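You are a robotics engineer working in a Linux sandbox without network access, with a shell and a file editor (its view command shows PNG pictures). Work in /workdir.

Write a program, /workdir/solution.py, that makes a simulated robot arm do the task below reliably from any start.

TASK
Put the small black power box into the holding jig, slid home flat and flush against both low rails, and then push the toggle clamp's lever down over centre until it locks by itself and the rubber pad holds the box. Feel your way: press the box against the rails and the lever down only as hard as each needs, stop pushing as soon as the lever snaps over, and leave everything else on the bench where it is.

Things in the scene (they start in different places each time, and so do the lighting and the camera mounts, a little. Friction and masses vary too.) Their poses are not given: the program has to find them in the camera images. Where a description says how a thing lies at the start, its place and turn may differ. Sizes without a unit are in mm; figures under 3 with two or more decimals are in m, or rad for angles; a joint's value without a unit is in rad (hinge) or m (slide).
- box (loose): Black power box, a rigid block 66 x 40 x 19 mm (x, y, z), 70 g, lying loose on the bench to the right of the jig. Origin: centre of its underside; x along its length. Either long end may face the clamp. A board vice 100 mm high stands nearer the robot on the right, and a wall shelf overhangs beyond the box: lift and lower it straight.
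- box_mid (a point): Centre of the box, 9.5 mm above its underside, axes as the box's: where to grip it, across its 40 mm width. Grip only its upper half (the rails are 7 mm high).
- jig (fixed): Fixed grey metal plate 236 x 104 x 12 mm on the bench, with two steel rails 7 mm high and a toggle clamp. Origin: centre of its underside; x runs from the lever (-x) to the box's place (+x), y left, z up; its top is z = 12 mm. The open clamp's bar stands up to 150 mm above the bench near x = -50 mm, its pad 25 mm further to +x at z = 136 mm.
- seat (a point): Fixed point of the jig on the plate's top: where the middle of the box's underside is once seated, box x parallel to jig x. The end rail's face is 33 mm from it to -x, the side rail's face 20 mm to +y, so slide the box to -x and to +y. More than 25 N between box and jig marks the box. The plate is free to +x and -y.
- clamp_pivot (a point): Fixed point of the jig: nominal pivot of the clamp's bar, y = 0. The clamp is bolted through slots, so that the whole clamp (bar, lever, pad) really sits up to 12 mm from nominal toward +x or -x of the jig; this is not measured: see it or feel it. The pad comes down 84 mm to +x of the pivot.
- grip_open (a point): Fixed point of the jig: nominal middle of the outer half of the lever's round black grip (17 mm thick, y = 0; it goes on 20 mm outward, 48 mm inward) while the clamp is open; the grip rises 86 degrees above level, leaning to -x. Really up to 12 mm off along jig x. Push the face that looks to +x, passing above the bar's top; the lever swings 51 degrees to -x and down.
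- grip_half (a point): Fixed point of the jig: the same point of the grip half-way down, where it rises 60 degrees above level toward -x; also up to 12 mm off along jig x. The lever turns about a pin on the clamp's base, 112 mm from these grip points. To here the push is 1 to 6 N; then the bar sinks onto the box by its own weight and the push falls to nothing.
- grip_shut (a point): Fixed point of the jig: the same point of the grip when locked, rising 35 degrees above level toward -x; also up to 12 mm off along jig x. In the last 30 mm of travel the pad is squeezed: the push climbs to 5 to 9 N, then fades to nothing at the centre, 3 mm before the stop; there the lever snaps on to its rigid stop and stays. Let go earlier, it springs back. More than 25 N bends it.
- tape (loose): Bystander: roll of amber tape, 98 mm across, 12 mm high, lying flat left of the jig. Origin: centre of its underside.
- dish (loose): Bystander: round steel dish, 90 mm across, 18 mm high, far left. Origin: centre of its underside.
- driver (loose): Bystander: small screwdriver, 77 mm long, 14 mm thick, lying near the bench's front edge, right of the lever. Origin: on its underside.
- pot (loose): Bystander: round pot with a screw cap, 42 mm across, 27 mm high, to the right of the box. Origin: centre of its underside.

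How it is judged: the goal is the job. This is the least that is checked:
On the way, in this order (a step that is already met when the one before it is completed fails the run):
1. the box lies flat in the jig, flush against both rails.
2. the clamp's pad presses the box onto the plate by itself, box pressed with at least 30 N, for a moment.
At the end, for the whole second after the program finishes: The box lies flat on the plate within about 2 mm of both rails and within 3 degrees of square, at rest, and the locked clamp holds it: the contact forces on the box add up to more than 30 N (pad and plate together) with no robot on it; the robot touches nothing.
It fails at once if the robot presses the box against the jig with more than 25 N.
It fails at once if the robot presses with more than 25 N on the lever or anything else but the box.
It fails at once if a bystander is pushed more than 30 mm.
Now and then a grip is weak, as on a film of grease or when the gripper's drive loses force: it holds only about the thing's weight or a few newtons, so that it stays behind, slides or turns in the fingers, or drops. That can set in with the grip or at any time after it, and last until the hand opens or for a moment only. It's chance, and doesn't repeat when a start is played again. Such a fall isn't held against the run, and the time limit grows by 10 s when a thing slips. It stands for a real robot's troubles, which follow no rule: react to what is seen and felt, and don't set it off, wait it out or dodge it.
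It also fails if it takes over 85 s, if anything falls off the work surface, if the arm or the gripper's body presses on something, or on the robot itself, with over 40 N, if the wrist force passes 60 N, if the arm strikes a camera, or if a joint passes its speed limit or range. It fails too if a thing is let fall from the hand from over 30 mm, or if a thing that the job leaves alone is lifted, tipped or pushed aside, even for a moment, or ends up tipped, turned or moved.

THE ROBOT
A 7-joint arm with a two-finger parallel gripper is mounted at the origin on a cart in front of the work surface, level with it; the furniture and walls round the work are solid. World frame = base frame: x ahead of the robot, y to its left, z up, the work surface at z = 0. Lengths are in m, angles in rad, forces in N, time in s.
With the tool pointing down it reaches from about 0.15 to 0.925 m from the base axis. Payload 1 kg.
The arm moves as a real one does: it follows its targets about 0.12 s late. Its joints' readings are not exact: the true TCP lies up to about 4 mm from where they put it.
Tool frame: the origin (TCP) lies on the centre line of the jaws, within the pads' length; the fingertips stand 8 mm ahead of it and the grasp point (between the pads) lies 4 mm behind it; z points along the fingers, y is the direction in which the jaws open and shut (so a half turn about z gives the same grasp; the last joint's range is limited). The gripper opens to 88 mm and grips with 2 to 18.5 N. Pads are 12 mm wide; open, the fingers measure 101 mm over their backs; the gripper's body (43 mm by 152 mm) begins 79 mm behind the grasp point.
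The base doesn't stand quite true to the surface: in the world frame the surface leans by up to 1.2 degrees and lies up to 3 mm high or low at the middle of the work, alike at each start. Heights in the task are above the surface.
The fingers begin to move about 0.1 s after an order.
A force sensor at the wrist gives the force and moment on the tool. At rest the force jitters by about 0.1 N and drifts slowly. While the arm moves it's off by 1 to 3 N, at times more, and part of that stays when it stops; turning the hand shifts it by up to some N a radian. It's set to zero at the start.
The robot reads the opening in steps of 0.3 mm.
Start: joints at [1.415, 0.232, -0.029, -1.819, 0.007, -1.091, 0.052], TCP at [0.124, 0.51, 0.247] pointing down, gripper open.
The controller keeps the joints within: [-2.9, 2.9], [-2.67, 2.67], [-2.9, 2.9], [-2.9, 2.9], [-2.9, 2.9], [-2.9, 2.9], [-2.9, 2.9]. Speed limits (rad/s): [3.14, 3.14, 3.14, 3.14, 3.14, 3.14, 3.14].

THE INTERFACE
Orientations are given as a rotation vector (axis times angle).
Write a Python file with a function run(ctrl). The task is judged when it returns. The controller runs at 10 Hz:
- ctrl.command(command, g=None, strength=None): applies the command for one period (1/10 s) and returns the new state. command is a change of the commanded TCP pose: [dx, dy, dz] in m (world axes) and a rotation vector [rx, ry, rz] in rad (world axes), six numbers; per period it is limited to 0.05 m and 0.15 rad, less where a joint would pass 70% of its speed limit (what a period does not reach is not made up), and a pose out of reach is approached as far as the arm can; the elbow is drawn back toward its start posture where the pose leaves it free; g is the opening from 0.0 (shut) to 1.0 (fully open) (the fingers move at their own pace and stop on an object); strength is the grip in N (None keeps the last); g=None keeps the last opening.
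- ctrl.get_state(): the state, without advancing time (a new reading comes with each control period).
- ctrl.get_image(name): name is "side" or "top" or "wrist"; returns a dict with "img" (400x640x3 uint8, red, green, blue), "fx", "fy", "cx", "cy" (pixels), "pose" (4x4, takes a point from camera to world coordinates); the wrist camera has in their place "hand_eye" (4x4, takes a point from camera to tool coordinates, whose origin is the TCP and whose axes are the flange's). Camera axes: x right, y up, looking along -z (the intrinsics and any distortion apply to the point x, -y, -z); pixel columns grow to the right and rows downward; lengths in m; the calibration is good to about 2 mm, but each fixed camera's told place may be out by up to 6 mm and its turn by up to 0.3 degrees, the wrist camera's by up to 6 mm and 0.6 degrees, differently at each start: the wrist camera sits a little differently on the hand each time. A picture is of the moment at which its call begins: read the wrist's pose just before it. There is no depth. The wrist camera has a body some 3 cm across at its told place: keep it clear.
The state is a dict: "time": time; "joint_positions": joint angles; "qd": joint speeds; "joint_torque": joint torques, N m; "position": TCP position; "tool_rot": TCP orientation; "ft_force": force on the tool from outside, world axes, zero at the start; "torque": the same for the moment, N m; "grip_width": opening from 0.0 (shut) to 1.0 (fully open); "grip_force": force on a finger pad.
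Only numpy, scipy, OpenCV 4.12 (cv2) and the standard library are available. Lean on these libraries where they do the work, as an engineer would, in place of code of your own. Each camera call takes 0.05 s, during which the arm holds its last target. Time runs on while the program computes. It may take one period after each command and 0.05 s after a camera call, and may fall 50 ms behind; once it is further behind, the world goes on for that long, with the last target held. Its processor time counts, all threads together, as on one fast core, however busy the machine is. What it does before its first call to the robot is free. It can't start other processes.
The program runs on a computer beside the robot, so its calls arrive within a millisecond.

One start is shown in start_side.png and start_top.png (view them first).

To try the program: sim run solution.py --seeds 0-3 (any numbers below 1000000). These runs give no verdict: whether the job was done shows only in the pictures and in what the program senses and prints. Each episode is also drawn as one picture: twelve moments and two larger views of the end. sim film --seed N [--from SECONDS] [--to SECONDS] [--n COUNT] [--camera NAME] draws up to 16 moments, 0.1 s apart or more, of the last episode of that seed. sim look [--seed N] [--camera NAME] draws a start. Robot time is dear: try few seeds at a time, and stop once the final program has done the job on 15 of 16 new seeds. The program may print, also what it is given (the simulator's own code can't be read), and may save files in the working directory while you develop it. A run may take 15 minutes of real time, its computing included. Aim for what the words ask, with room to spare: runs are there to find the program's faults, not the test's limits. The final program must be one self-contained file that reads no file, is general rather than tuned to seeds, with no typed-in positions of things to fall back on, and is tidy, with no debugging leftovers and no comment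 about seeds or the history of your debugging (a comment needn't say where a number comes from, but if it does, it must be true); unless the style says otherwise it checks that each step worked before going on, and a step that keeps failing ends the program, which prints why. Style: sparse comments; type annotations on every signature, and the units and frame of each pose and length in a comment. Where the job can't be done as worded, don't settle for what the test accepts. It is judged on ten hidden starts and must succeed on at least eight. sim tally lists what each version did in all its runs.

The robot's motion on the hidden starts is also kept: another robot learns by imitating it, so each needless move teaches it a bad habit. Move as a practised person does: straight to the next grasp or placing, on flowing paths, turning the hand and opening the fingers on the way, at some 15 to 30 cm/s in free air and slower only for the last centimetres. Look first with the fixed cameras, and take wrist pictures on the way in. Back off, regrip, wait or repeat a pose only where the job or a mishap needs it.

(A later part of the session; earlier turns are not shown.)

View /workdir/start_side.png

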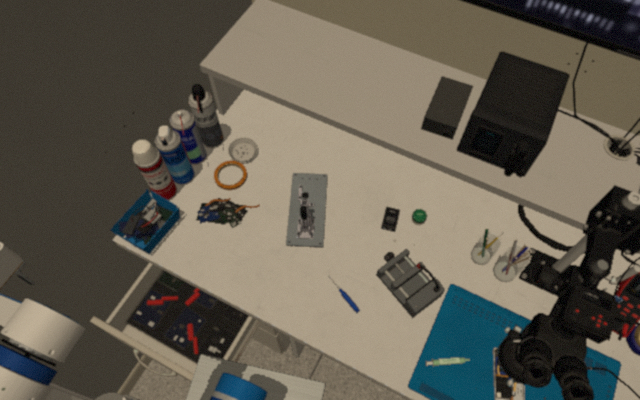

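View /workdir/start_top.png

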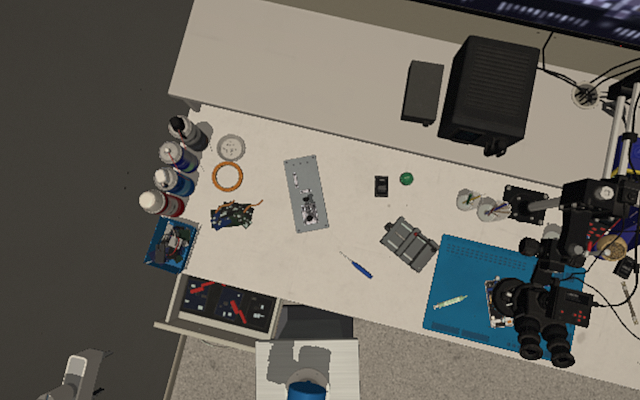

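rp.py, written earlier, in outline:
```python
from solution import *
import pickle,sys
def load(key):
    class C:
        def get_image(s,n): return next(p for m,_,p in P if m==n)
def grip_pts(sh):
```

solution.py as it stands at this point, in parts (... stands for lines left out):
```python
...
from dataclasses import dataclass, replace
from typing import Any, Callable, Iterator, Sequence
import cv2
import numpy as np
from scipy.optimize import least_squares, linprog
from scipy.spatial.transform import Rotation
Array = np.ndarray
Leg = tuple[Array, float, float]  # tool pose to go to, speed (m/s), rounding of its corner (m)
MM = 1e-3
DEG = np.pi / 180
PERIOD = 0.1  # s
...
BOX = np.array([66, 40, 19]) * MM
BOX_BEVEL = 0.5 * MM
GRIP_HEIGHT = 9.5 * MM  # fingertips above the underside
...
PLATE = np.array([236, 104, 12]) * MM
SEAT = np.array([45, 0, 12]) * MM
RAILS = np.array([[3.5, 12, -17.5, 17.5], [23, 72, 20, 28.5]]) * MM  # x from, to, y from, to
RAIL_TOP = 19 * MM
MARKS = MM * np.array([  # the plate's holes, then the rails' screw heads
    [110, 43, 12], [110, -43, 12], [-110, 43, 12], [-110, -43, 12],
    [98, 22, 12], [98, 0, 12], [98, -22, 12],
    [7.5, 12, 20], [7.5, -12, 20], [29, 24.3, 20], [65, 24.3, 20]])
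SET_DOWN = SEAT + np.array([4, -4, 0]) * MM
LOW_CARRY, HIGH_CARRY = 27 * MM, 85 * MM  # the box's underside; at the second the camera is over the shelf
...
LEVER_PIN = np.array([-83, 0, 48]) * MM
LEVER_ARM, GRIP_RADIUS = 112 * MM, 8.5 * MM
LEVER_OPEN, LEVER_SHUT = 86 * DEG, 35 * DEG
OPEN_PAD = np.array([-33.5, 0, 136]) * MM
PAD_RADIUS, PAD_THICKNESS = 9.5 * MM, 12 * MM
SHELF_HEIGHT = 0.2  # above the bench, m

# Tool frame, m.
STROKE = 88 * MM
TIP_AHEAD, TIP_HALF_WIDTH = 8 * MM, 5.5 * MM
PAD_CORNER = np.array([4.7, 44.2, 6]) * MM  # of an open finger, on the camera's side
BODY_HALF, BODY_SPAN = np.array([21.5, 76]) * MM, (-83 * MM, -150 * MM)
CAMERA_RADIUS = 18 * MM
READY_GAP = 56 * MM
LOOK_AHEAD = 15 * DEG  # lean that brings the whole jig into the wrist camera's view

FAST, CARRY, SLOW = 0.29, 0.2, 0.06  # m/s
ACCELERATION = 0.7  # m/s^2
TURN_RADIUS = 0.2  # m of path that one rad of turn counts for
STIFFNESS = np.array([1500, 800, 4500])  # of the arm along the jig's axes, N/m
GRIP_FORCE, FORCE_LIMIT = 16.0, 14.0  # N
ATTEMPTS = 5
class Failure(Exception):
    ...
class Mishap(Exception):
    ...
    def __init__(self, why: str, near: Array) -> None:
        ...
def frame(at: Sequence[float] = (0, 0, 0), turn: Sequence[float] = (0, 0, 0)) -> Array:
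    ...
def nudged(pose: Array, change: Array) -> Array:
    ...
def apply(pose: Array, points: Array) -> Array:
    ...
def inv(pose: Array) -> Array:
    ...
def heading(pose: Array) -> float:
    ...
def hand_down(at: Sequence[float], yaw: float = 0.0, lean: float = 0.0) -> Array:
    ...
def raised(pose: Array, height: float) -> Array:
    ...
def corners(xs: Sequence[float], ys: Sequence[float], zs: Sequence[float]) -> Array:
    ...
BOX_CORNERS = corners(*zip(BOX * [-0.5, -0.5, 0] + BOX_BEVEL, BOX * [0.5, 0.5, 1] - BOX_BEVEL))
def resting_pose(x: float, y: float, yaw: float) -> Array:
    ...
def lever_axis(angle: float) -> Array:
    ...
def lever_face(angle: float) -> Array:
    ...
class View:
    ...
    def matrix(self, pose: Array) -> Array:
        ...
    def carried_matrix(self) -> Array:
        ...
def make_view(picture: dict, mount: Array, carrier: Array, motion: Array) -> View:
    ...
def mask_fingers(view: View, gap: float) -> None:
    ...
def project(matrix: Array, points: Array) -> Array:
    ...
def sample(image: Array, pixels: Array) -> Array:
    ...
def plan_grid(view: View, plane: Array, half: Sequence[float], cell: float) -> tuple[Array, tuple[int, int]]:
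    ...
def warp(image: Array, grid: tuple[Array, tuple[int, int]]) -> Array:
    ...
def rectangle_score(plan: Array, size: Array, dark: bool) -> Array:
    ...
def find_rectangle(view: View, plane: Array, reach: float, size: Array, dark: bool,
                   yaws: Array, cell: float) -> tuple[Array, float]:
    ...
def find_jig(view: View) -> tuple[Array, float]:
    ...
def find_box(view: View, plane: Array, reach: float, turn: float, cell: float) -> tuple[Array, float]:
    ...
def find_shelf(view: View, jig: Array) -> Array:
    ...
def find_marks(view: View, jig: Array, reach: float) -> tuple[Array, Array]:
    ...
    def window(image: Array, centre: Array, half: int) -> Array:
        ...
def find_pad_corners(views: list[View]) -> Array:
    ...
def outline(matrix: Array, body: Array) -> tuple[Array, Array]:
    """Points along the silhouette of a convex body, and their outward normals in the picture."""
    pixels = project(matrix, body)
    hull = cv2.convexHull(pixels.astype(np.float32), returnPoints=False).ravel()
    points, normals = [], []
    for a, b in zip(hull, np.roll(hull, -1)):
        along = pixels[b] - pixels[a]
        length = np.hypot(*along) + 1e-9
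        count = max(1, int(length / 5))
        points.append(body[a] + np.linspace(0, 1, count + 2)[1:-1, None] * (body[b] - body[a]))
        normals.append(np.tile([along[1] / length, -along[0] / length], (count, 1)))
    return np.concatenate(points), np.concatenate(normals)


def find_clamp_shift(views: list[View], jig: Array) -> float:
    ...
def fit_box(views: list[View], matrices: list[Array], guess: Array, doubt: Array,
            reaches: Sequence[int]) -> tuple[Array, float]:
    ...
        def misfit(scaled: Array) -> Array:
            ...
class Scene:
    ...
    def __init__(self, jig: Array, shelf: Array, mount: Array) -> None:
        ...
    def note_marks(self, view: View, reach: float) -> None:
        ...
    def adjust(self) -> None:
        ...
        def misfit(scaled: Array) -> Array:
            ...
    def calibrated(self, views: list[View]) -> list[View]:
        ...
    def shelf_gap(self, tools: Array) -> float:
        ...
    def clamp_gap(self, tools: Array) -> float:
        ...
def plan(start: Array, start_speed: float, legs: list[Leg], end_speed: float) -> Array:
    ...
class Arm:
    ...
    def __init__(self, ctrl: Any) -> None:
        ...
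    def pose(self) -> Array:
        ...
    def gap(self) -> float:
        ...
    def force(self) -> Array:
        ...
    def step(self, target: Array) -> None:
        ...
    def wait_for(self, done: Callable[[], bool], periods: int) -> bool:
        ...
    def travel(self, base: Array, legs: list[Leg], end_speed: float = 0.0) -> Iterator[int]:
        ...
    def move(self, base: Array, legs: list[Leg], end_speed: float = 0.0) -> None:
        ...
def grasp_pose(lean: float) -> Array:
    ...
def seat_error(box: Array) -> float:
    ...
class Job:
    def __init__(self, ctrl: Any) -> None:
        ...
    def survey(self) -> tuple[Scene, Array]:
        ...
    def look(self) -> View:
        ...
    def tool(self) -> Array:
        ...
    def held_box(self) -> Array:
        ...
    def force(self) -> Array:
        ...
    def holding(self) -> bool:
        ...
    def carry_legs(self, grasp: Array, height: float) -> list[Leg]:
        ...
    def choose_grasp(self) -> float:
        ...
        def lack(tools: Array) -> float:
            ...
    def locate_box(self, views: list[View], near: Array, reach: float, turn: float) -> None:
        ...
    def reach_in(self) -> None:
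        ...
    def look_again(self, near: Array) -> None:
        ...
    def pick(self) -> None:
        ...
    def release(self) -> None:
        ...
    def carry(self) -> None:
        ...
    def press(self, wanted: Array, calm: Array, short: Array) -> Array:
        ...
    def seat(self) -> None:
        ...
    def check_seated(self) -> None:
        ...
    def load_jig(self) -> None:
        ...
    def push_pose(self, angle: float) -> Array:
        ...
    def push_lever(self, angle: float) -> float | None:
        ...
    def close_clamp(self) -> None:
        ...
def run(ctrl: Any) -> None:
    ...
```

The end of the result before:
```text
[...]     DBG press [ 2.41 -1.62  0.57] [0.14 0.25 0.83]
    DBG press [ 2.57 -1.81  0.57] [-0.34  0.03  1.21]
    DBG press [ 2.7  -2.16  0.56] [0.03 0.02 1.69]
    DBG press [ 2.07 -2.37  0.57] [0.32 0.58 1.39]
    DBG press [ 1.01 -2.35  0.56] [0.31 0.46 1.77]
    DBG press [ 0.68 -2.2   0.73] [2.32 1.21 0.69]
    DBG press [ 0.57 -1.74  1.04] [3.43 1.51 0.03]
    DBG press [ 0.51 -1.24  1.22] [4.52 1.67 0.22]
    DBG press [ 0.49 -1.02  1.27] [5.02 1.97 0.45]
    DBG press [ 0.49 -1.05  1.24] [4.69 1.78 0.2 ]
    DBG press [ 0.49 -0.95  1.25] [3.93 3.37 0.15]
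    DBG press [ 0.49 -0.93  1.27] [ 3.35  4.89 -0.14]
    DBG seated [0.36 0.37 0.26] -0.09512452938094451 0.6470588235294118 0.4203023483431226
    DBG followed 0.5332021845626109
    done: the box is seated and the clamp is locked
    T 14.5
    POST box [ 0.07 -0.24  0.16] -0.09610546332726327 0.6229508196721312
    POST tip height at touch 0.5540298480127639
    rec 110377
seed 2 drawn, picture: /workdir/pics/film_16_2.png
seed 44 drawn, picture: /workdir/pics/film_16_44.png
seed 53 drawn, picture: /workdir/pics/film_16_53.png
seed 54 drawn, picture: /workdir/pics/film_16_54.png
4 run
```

```bash
cd /workdir; cat > rp.py <<'E'
from solution import *
import solution as S
import pickle,sys,glob
np.set_printoptions(precision=2,suppress=True,linewidth=200)
def load(key):
    L,P=pickle.load(open(f'rec/{key}.pkl','rb'))
    class C:
        def get_image(s,n): return next(p for m,_,p in P if m==n)
        def get_state(s): return P[0][1]
    j=Job(C());sc=j.scene
    W=[(s,p) for n,s,p in P if n=='wrist'][1:];ts=np.array([s['time'] for _,_,s in L]);V=[]
    T=lambda s:frame(s['position'],s['tool_rot'])
    for s,p in W:
        k=np.argmin(abs(ts-s['time']));m=inv(T(L[k-1][2]))@T(L[k][2])
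        v=make_view(p,sc.mount,T(s),np.r_[m[:3,3],cv2.Rodrigues(m[:3,:3])[0].ravel()]/(ts[k]-ts[k-1]));mask_fingers(v,s['grip_width']*STROKE);V.append(v)
    n=next((i for i,(s,p) in enumerate(W) if s['grip_width']<.99),len(W))
    for v in V[:n]: sc.note_marks(v,.022)
    sc.pad_pixels=find_pad_corners([j.first_view]+V[:n]);sc.adjust()
    return j,sc.calibrated(V),n,W,L
def draw(im,m,body,k=4,half=90):
    c=project(m,body.mean(0)).round().astype(int);im=cv2.getRectSubPix(np.ascontiguousarray(im[:,:,::-1]),(2*half+1,)*2,tuple(c.astype(float)))
    im=cv2.resize((255*(im/255)**.6).astype('u1'),None,fx=k,fy=k,interpolation=cv2.INTER_CUBIC)
    for p in project(m,outline(m,body)[0]): cv2.circle(im,tuple(((p-c+half+.5)*k-.5).round().astype(int)),1,(0,0,255),-1)
    return im
if __name__=='__main__':
  rows=[]
  for key in sys.argv[1:]:
    j,V,n,W,L=load(key);jig=j.scene.jig;D=np.array([5*MM,5*MM,5*MM,.3*DEG,.3*DEG,5*DEG])
    b,sh=fit_box([V[n]],[V[n].matrix(jig)],j.box,D,(20,10,4,2));o=[draw(W[n][1]['img'],V[n].matrix(jig)@b,BOX_CORNERS)];print(b[:3,3]*1e3,sh)
    if len(V)>n+3:
      m=V[n+2].carried_matrix();g=V[n+2].carrier;gr=grasp_pose(np.arcsin((inv(jig)@g)[0,2]))
      b,sh=fit_box([V[n+2]],[m@inv(gr)],np.eye(4),D,(12,5,2));o.append(draw(W[n+2][1]['img'],m@inv(gr)@b,BOX_CORNERS));print(b[:3,3]*1e3,sh)
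      b,sh=fit_box([V[n+3]],[V[n+3].matrix(jig)],frame(SEAT),D,(8,4,2));o.append(draw(W[n+3][1]['img'],V[n+3].matrix(jig)@b,BOX_CORNERS));print(b[:3,3]*1e3,sh)
    else: o+=[o[0]*0]*2
    rows.append(np.hstack(o))
  cv2.imwrite('a.png',np.vstack(rows))
E
python3 rp.py 808156 415564 110377
```

View /workdir/a.png

```text
[ -73.55 -130.72    0.84] 0.9672131147540983
[-1.06  0.36 -0.33] 0.8518518518518519
[44.34  3.68 13.92] 0.8214285714285714
[ -60.21 -252.37    2.76] 0.7903225806451613
[0.15 0.24 0.97] 0.85
[45.86  3.63 17.52] 0.7682926829268293
[-174.61 -154.31    3.59] 0.9333333333333333
[-0.11  0.27 -0.21] 0.8166666666666667
[44.36  1.1  18.6 ] 0.7471264367816092
```

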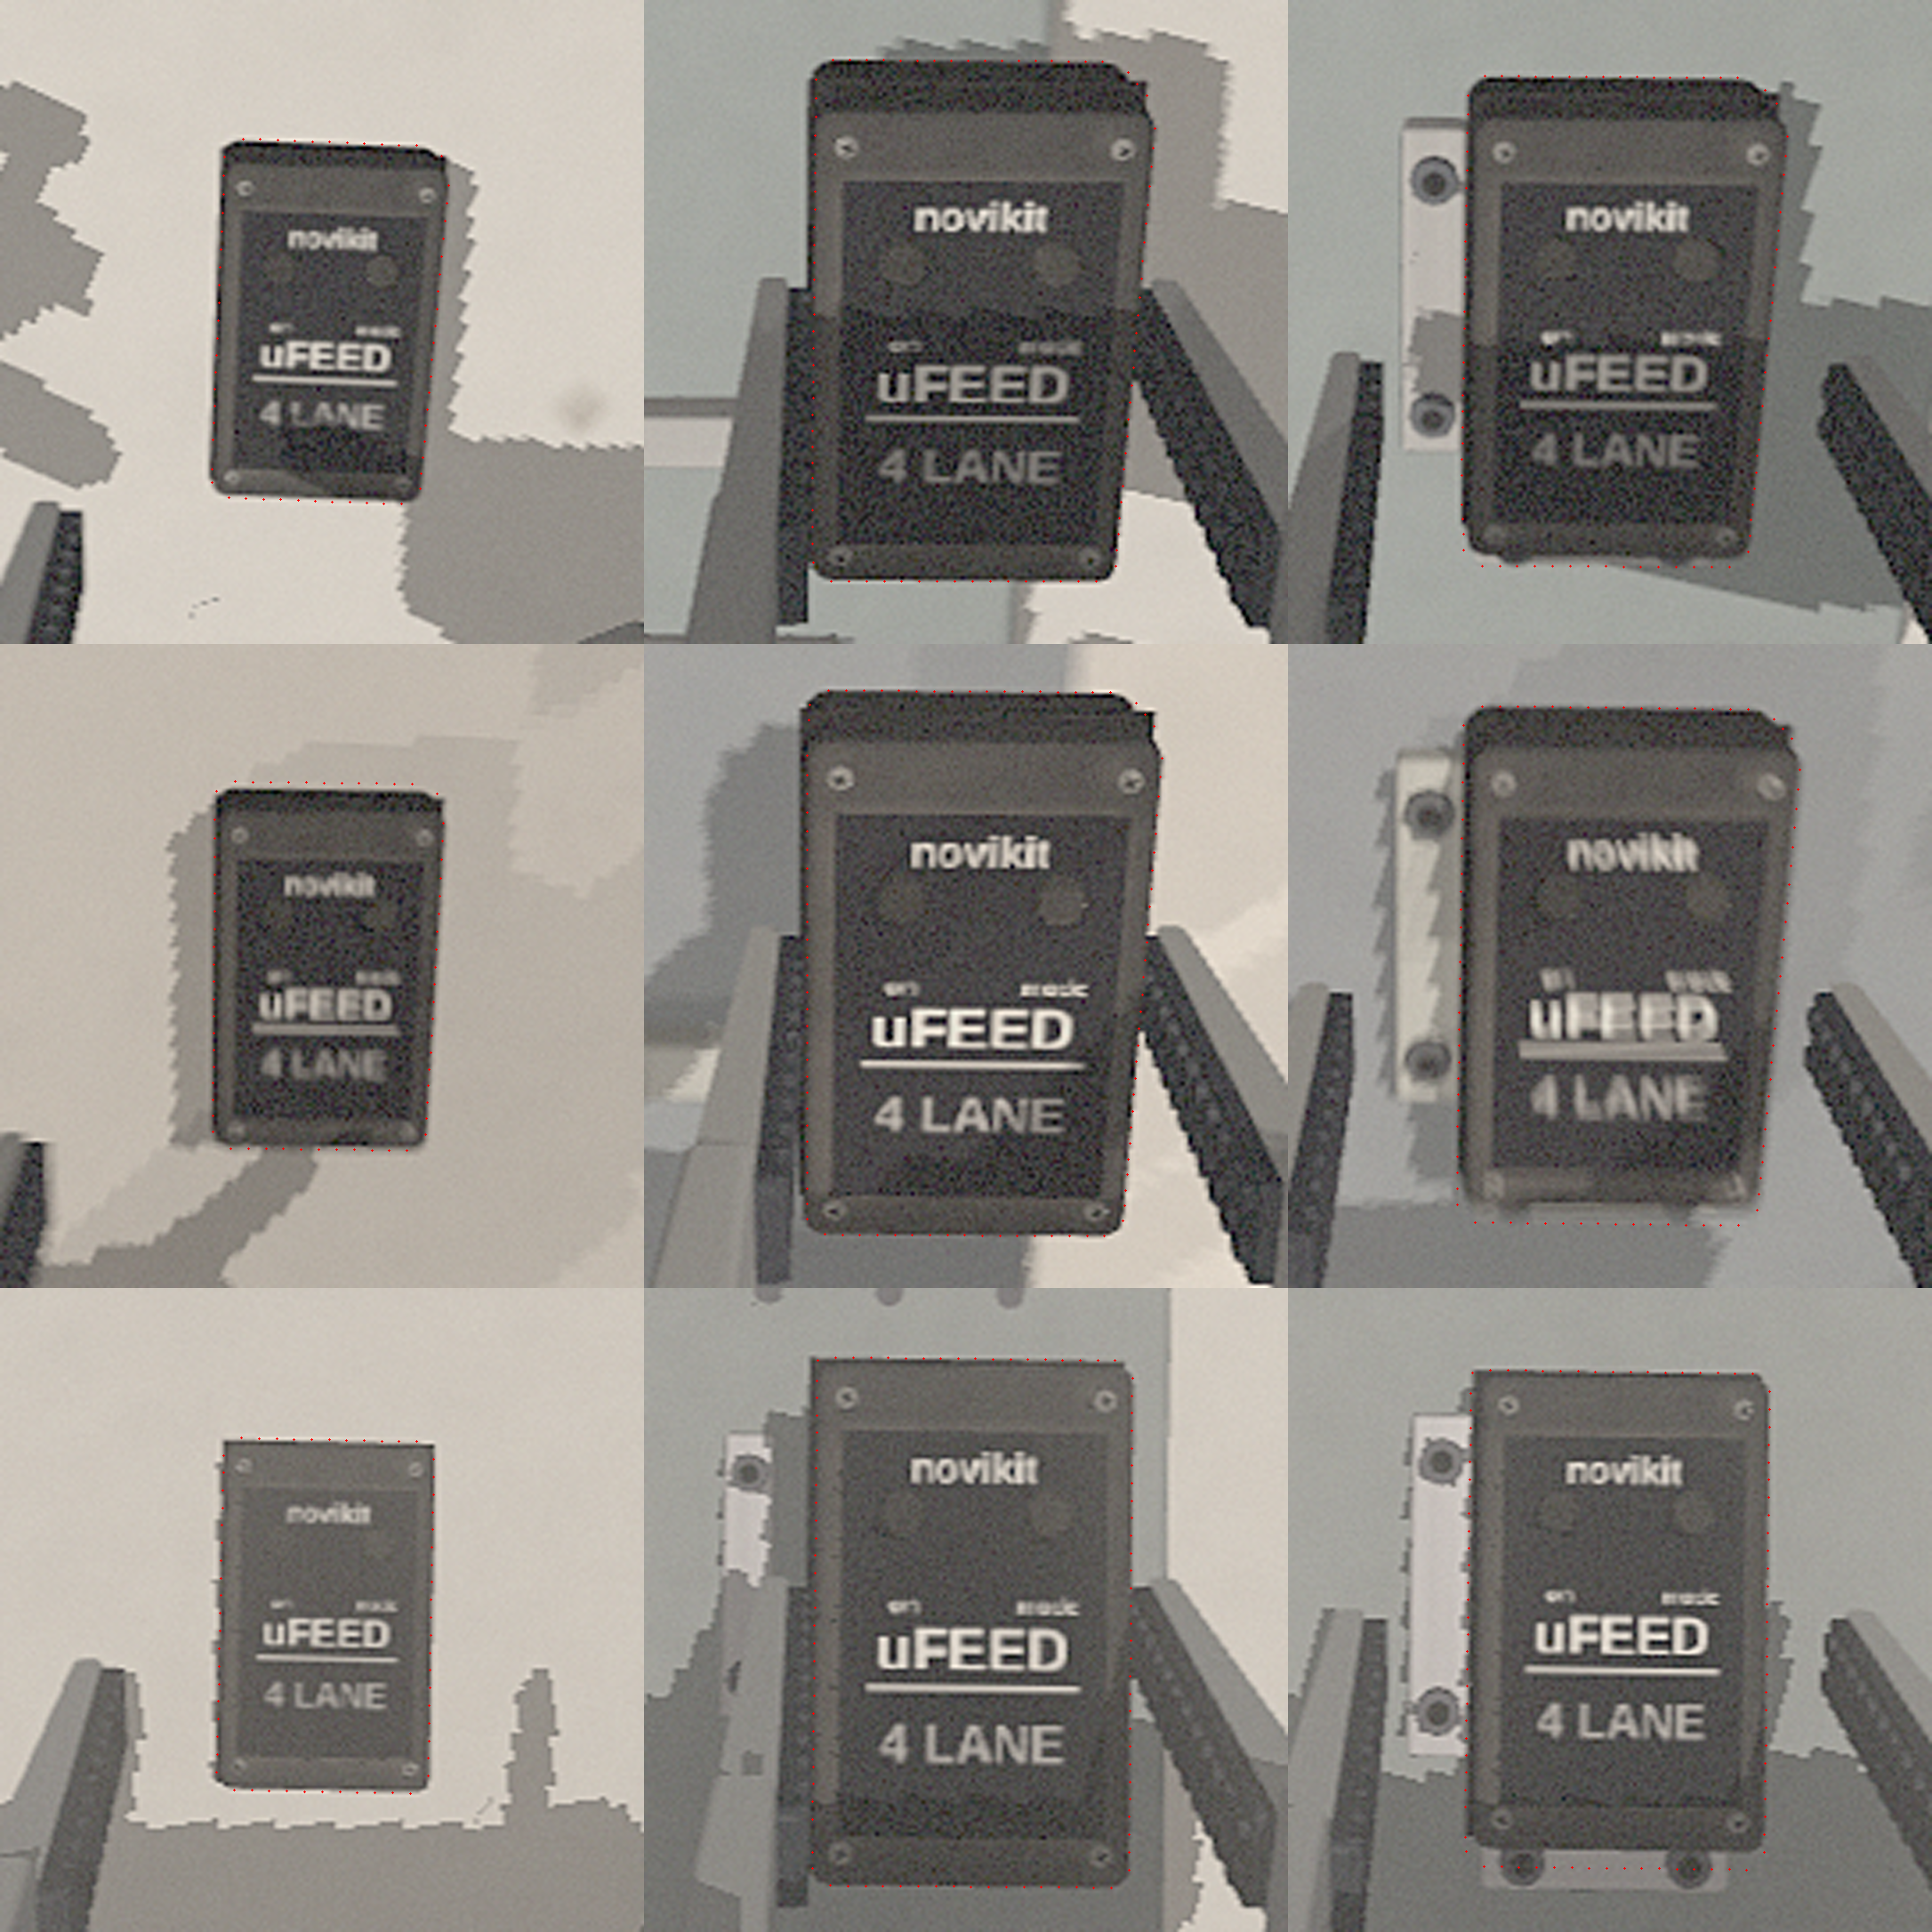

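```bash
cd /workdir; python3 - <<'E'
s=open('solution.py').read()
def rep(a,b):
    global s
    assert s.count(a)==1,a
    s=s.replace(a,b)
rep("count = max(1, int(length / 5))","count = int(length / 4.5 + 0.5)")
rep("[4.7, 44.2, 6]","[4.7, 44.2, 6]")
open('solution.py','w').write(s)
E
cat > cb.py <<'E'
from rp import *
D=[]
for f in sorted(glob.glob('rec/*.pkl')):
    j,V,n,W,L=load(f[4:10])
    if len(V)<n+3: continue
    jig=j.scene.jig
    # tool poses: at grip and at plate contact
    k=next(i for i,(c,g,s) in enumerate(L) if s['grip_force']>10)
    T=lambda i:inv(jig)@frame(L[i][2]['position'],L[i][2]['tool_rot'])
    gr=grasp_pose(np.arcsin(T(k)[0,2]))
    zs=[(T(i)@inv(gr))[2,3] for i in range(k+8,len(L)) if L[i][2]['grip_force']>10]
    D.append((f[4:10],j,V,n,gr,(T(k)@inv(gr))[:3,3]*1e3,min(zs)*1e3-12,[v for v,(s,p) in zip(V,W) if s['grip_force']>10]))
def shape(rt,rb,e):
    P=[]
    for z,ins in[(0,rb),(.293*rb,.293*rb),(rb,0),(19-rt,0),(19-.293*rt,.293*rt),(19,rt)]:
        P.append(corners((-33+ins+e,33-ins-e),(-20+ins+e,20-ins-e),[z]))
    return np.concatenate(P)*MM
for rt,rb,e in[(1,1,0),(2,2,0),(2,1,0),(2.5,2.5,0),(3,3,0),(3,2,0),(2.5,2.5,-.2)]:
    S.BOX_CORNERS=shape(rt,rb,e);print(rt,rb,e)
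    for key,j,V,n,gr,atgrip,zc,H in D:
        jig=j.scene.jig
        b,sh=fit_box([V[n]],[V[n].matrix(jig)],j.box,np.array([10*MM,10*MM,5*MM,.3*DEG,.3*DEG,5*DEG]),(20,10,4,2))
        h,s2=fit_box([H[0]],[H[0].carried_matrix()@inv(gr)],np.eye(4),np.array([5*MM,2*MM,5*MM,.3*DEG,3*DEG,2*DEG]),(12,5,2))
        print('  ',key,'rest z %.1f (touch says %.1f) %.2f'%(b[2,3]*1e3,atgrip[2]-zc,sh),'held',h[:3,3]*1e3,'touch %.1f'%-zc,Rotation.from_matrix(h[:3,:3]).as_rotvec()/DEG,'%.2f'%s2,'lag %.1f'%(j.scene.lag*1e3))
E
python3 cb.py
```

```text
1 1 0
   110377 rest z 0.0 (touch says 0.8) 0.97 held [ 0.19  0.66 -0.31] touch -0.6 [-0.08 -1.99  0.7 ] 1.00 lag -2.8
   195473 rest z -0.9 (touch says 0.1) 1.00 held [ 0.34  0.61 -0.15] touch -0.1 [-0.05 -1.98  0.55] 0.97 lag -5.4
   335870 rest z 2.2 (touch says 0.1) 1.00 held [ 0.74  0.49 -0.86] touch 0.8 [-0.08 -3.31  0.42] 0.99 lag 5.8
   380981 rest z 0.2 (touch says 0.7) 1.00 held [-0.6   0.51 -1.22] touch -0.4 [-0.09 -1.94  0.51] 0.96 lag -1.9
   415564 rest z -2.2 (touch says 0.3) 1.00 held [-0.04  0.48  0.59] touch 0.6 [-0.07 -1.75  0.47] 0.94 lag 3.5
   619468 rest z -0.1 (touch says 0.8) 1.00 held [ 0.5   0.63 -0.37] touch -0.2 [-0.04 -2.04  0.61] 0.95 lag -3.3
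   808156 rest z -1.9 (touch says 1.1) 1.00 held [-0.99  0.67 -0.29] touch 1.6 [-0.08 -2.06  0.64] 0.95 lag 0.2
   843105 rest z -0.5 (touch says 0.5) 1.00 held [-0.67  0.6  -0.82] touch -0.6 [-0.15 -2.49  0.77] 0.94 lag -2.3
2 2 0
   110377 rest z 1.0 (touch says 0.8) 0.96 held [0.14 0.64 0.68] touch -0.6 [-0.09 -1.93  0.74] 1.00 lag -2.8
   195473 rest z 0.8 (touch says 0.1) 1.00 held [0.99 0.68 1.17] touch -0.1 [-0.05 -1.52  0.49] 0.97 lag -5.4
   335870 rest z 3.2 (touch says 0.1) 1.00 held [0.66 0.47 0.06] touch 0.8 [-0.08 -3.32  0.42] 0.99 lag 5.8
   380981 rest z 1.6 (touch says 0.7) 0.98 held [-0.15  0.56 -0.03] touch -0.4 [-0.08 -1.35  0.38] 0.99 lag -1.9
   415564 rest z -0.8 (touch says 0.3) 1.00 held [0.52 0.53 1.81] touch 0.6 [-0.06 -1.19  0.35] 0.97 lag 3.5
   619468 rest z 1.5 (touch says 0.8) 1.00 held [1.12 0.71 0.95] touch -0.2 [-0.04 -1.64  0.53] 0.97 lag -3.3
   808156 rest z -0.3 (touch says 1.1) 1.00 held [-0.42  0.73  0.91] touch 1.6 [-0.08 -1.41  0.52] 0.97 lag 0.2
   843105 rest z 0.9 (touch says 0.5) 1.00 held [-0.13  0.69  0.48] touch -0.6 [-0.14 -2.04  0.67] 0.95 lag -2.3
2 1 0
   110377 rest z 1.0 (touch says 0.8) 0.96 held [0.15 0.66 0.68] touch -0.6 [-0.09 -1.98  0.7 ] 1.00 lag -2.8
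   195473 rest z 0.4 (touch says 0.1) 1.00 held [0.66 0.61 0.88] touch -0.1 [-0.06 -1.97  0.58] 0.97 lag -5.4
   335870 rest z 3.2 (touch says 0.1) 1.00 held [0.66 0.47 0.07] touch 0.8 [-0.08 -3.31  0.43] 0.99 lag 5.8
   380981 rest z 1.3 (touch says 0.7) 1.00 held [-0.41  0.5  -0.31] touch -0.4 [-0.1  -1.76  0.49] 0.99 lag -1.9
   415564 rest z -1.1 (touch says 0.3) 1.00 held [0.24 0.47 1.58] touch 0.6 [-0.08 -1.69  0.46] 0.97 lag 3.5
   619468 rest z 1.2 (touch says 0.8) 1.00 held [0.79 0.64 0.64] touch -0.2 [-0.04 -2.05  0.62] 0.95 lag -3.3
   808156 rest z -0.7 (touch says 1.1) 1.00 held [-0.69  0.67  0.71] touch 1.6 [-0.08 -2.    0.64] 0.95 lag 0.2
   843105 rest z 0.7 (touch says 0.5) 1.00 held [-0.39  0.62  0.23] touch -0.6 [-0.16 -2.52  0.78] 0.96 lag -2.3
2.5 2.5 0
   110377 rest z 1.4 (touch says 0.8) 0.96 held [0.13 0.66 1.18] touch -0.6 [-0.08 -1.95  0.7 ] 1.00 lag -2.8
   195473 rest z 1.6 (touch says 0.1) 1.00 held [1.25 0.72 1.75] touch -0.1 [-0.05 -1.24  0.44] 0.97 lag -5.4
   335870 rest z 3.6 (touch says 0.1) 1.00 held [0.63 0.47 0.56] touch 0.8 [-0.08 -3.31  0.42] 0.99 lag 5.8
   380981 rest z 2.3 (touch says 0.7) 1.00 held [0.07 0.59 0.57] touch -0.4 [-0.07 -1.08  0.32] 0.97 lag -1.9
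   415564 rest z 0.0 (touch says 0.3) 1.00 held [0.78 0.56 2.4 ] touch 0.6 [-0.06 -0.93  0.3 ] 0.94 lag 3.5
   619468 rest z 2.3 (touch says 0.8) 1.00 held [1.34 0.72 1.49] touch -0.2 [-0.04 -1.3   0.5 ] 0.95 lag -3.3
   808156 rest z 0.5 (touch says 1.1) 1.00 held [-0.11  0.78  1.56] touch 1.6 [-0.08 -1.19  0.47] 0.95 lag 0.2
   843105 rest z 1.6 (touch says 0.5) 1.00 held [0.12 0.73 1.11] touch -0.6 [-0.13 -1.82  0.61] 0.95 lag -2.3
3 3 0
   110377 rest z 1.9 (touch says 0.8) 0.96 held [0.11 0.62 1.56] touch -0.6 [-0.1  -1.91  0.74] 1.00 lag -2.8
   195473 rest z 2.5 (touch says 0.1) 1.00 held [1.57 0.77 2.41] touch -0.1 [-0.05 -1.01  0.4 ] 0.95 lag -5.4
   335870 rest z 4.1 (touch says 0.1) 1.00 held [0.59 0.47 1.05] touch 0.8 [-0.08 -3.3   0.42] 0.99 lag 5.8
   380981 rest z 3.0 (touch says 0.7) 1.00 held [0.33 0.64 1.23] touch -0.4 [-0.06 -0.88  0.26] 0.96 lag -1.9
   415564 rest z 0.8 (touch says 0.3) 0.99 held [1.04 0.59 3.01] touch 0.6 [-0.05 -0.67  0.23] 0.94 lag 3.5
   619468 rest z 3.1 (touch says 0.8) 1.00 held [1.63 0.78 2.13] touch -0.2 [-0.03 -1.11  0.42] 0.94 lag -3.3
   808156 rest z 1.3 (touch says 1.1) 1.00 held [0.21 0.82 2.23] touch 1.6 [-0.08 -0.96  0.4 ] 0.95 lag 0.2
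   843105 rest z 2.3 (touch says 0.5) 1.00 held [0.37 0.8  1.74] touch -0.6 [-0.06 -1.58  0.54] 0.94 lag -2.3
3 2 0
   110377 rest z 1.9 (touch says 0.8) 0.96 held [0.11 0.66 1.66] touch -0.6 [-0.09 -1.97  0.7 ] 1.00 lag -2.8
   195473 rest z 2.1 (touch says 0.1) 1.00 held [1.26 0.69 2.13] touch -0.1 [-0.06 -1.46  0.5 ] 0.95 lag -5.4
   335870 rest z 4.1 (touch says 0.1) 1.00 held [0.59 0.47 1.05] touch 0.8 [-0.08 -3.29  0.41] 0.99 lag 5.8
   380981 rest z 2.8 (touch says 0.7) 1.00 held [0.07 0.56 0.94] touch -0.4 [-0.08 -1.26  0.37] 0.97 lag -1.9
   415564 rest z 0.4 (touch says 0.3) 1.00 held [0.78 0.52 2.77] touch 0.6 [-0.07 -1.12  0.35] 0.96 lag 3.5
   619468 rest z 2.8 (touch says 0.8) 1.00 held [1.36 0.69 1.89] touch -0.2 [-0.04 -1.54  0.55] 0.95 lag -3.3
   808156 rest z 0.9 (touch says 1.1) 1.00 held [-0.12  0.74  1.92] touch 1.6 [-0.08 -1.38  0.53] 0.97 lag 0.2
   843105 rest z 2.1 (touch says 0.5) 1.00 held [0.11 0.7  1.48] touch -0.6 [-0.14 -2.01  0.66] 0.95 lag -2.3
2.5 2.5 -0.2
   110377 rest z -0.3 (touch says 0.8) 0.99 held [-0.21  0.5  -0.13] touch -0.6 [-0.08 -1.46  0.65] 1.00 lag -2.8
   195473 rest z -0.1 (touch says 0.1) 1.00 held [0.61 0.56 0.66] touch -0.1 [-0.04 -0.83  0.34] 0.97 lag -5.4
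   335870 rest z 1.8 (touch says 0.1) 1.00 held [ 0.37  0.36 -0.72] touch 0.8 [-0.08 -2.87  0.32] 1.00 lag 5.8
   380981 rest z 0.6 (touch says 0.7) 1.00 held [-0.49  0.5  -0.53] touch -0.4 [-0.05 -0.66  0.21] 0.96 lag -1.9
   415564 rest z -1.5 (touch says 0.3) 1.00 held [0.18 0.47 1.33] touch 0.6 [-0.03 -0.5   0.19] 0.94 lag 3.5
   619468 rest z 0.6 (touch says 0.8) 1.00 held [0.73 0.56 0.4 ] touch -0.2 [-0.02 -0.86  0.39] 0.95 lag -3.3
   808156 rest z -1.1 (touch says 1.1) 1.00 held [-0.75  0.65  0.47] touch 1.6 [-0.07 -0.8   0.35] 0.95 lag 0.2
   843105 rest z -0.2 (touch says 0.5) 1.00 held [-0.47  0.62  0.01] touch -0.6 [-0.05 -1.37  0.49] 0.95 lag -2.3
```

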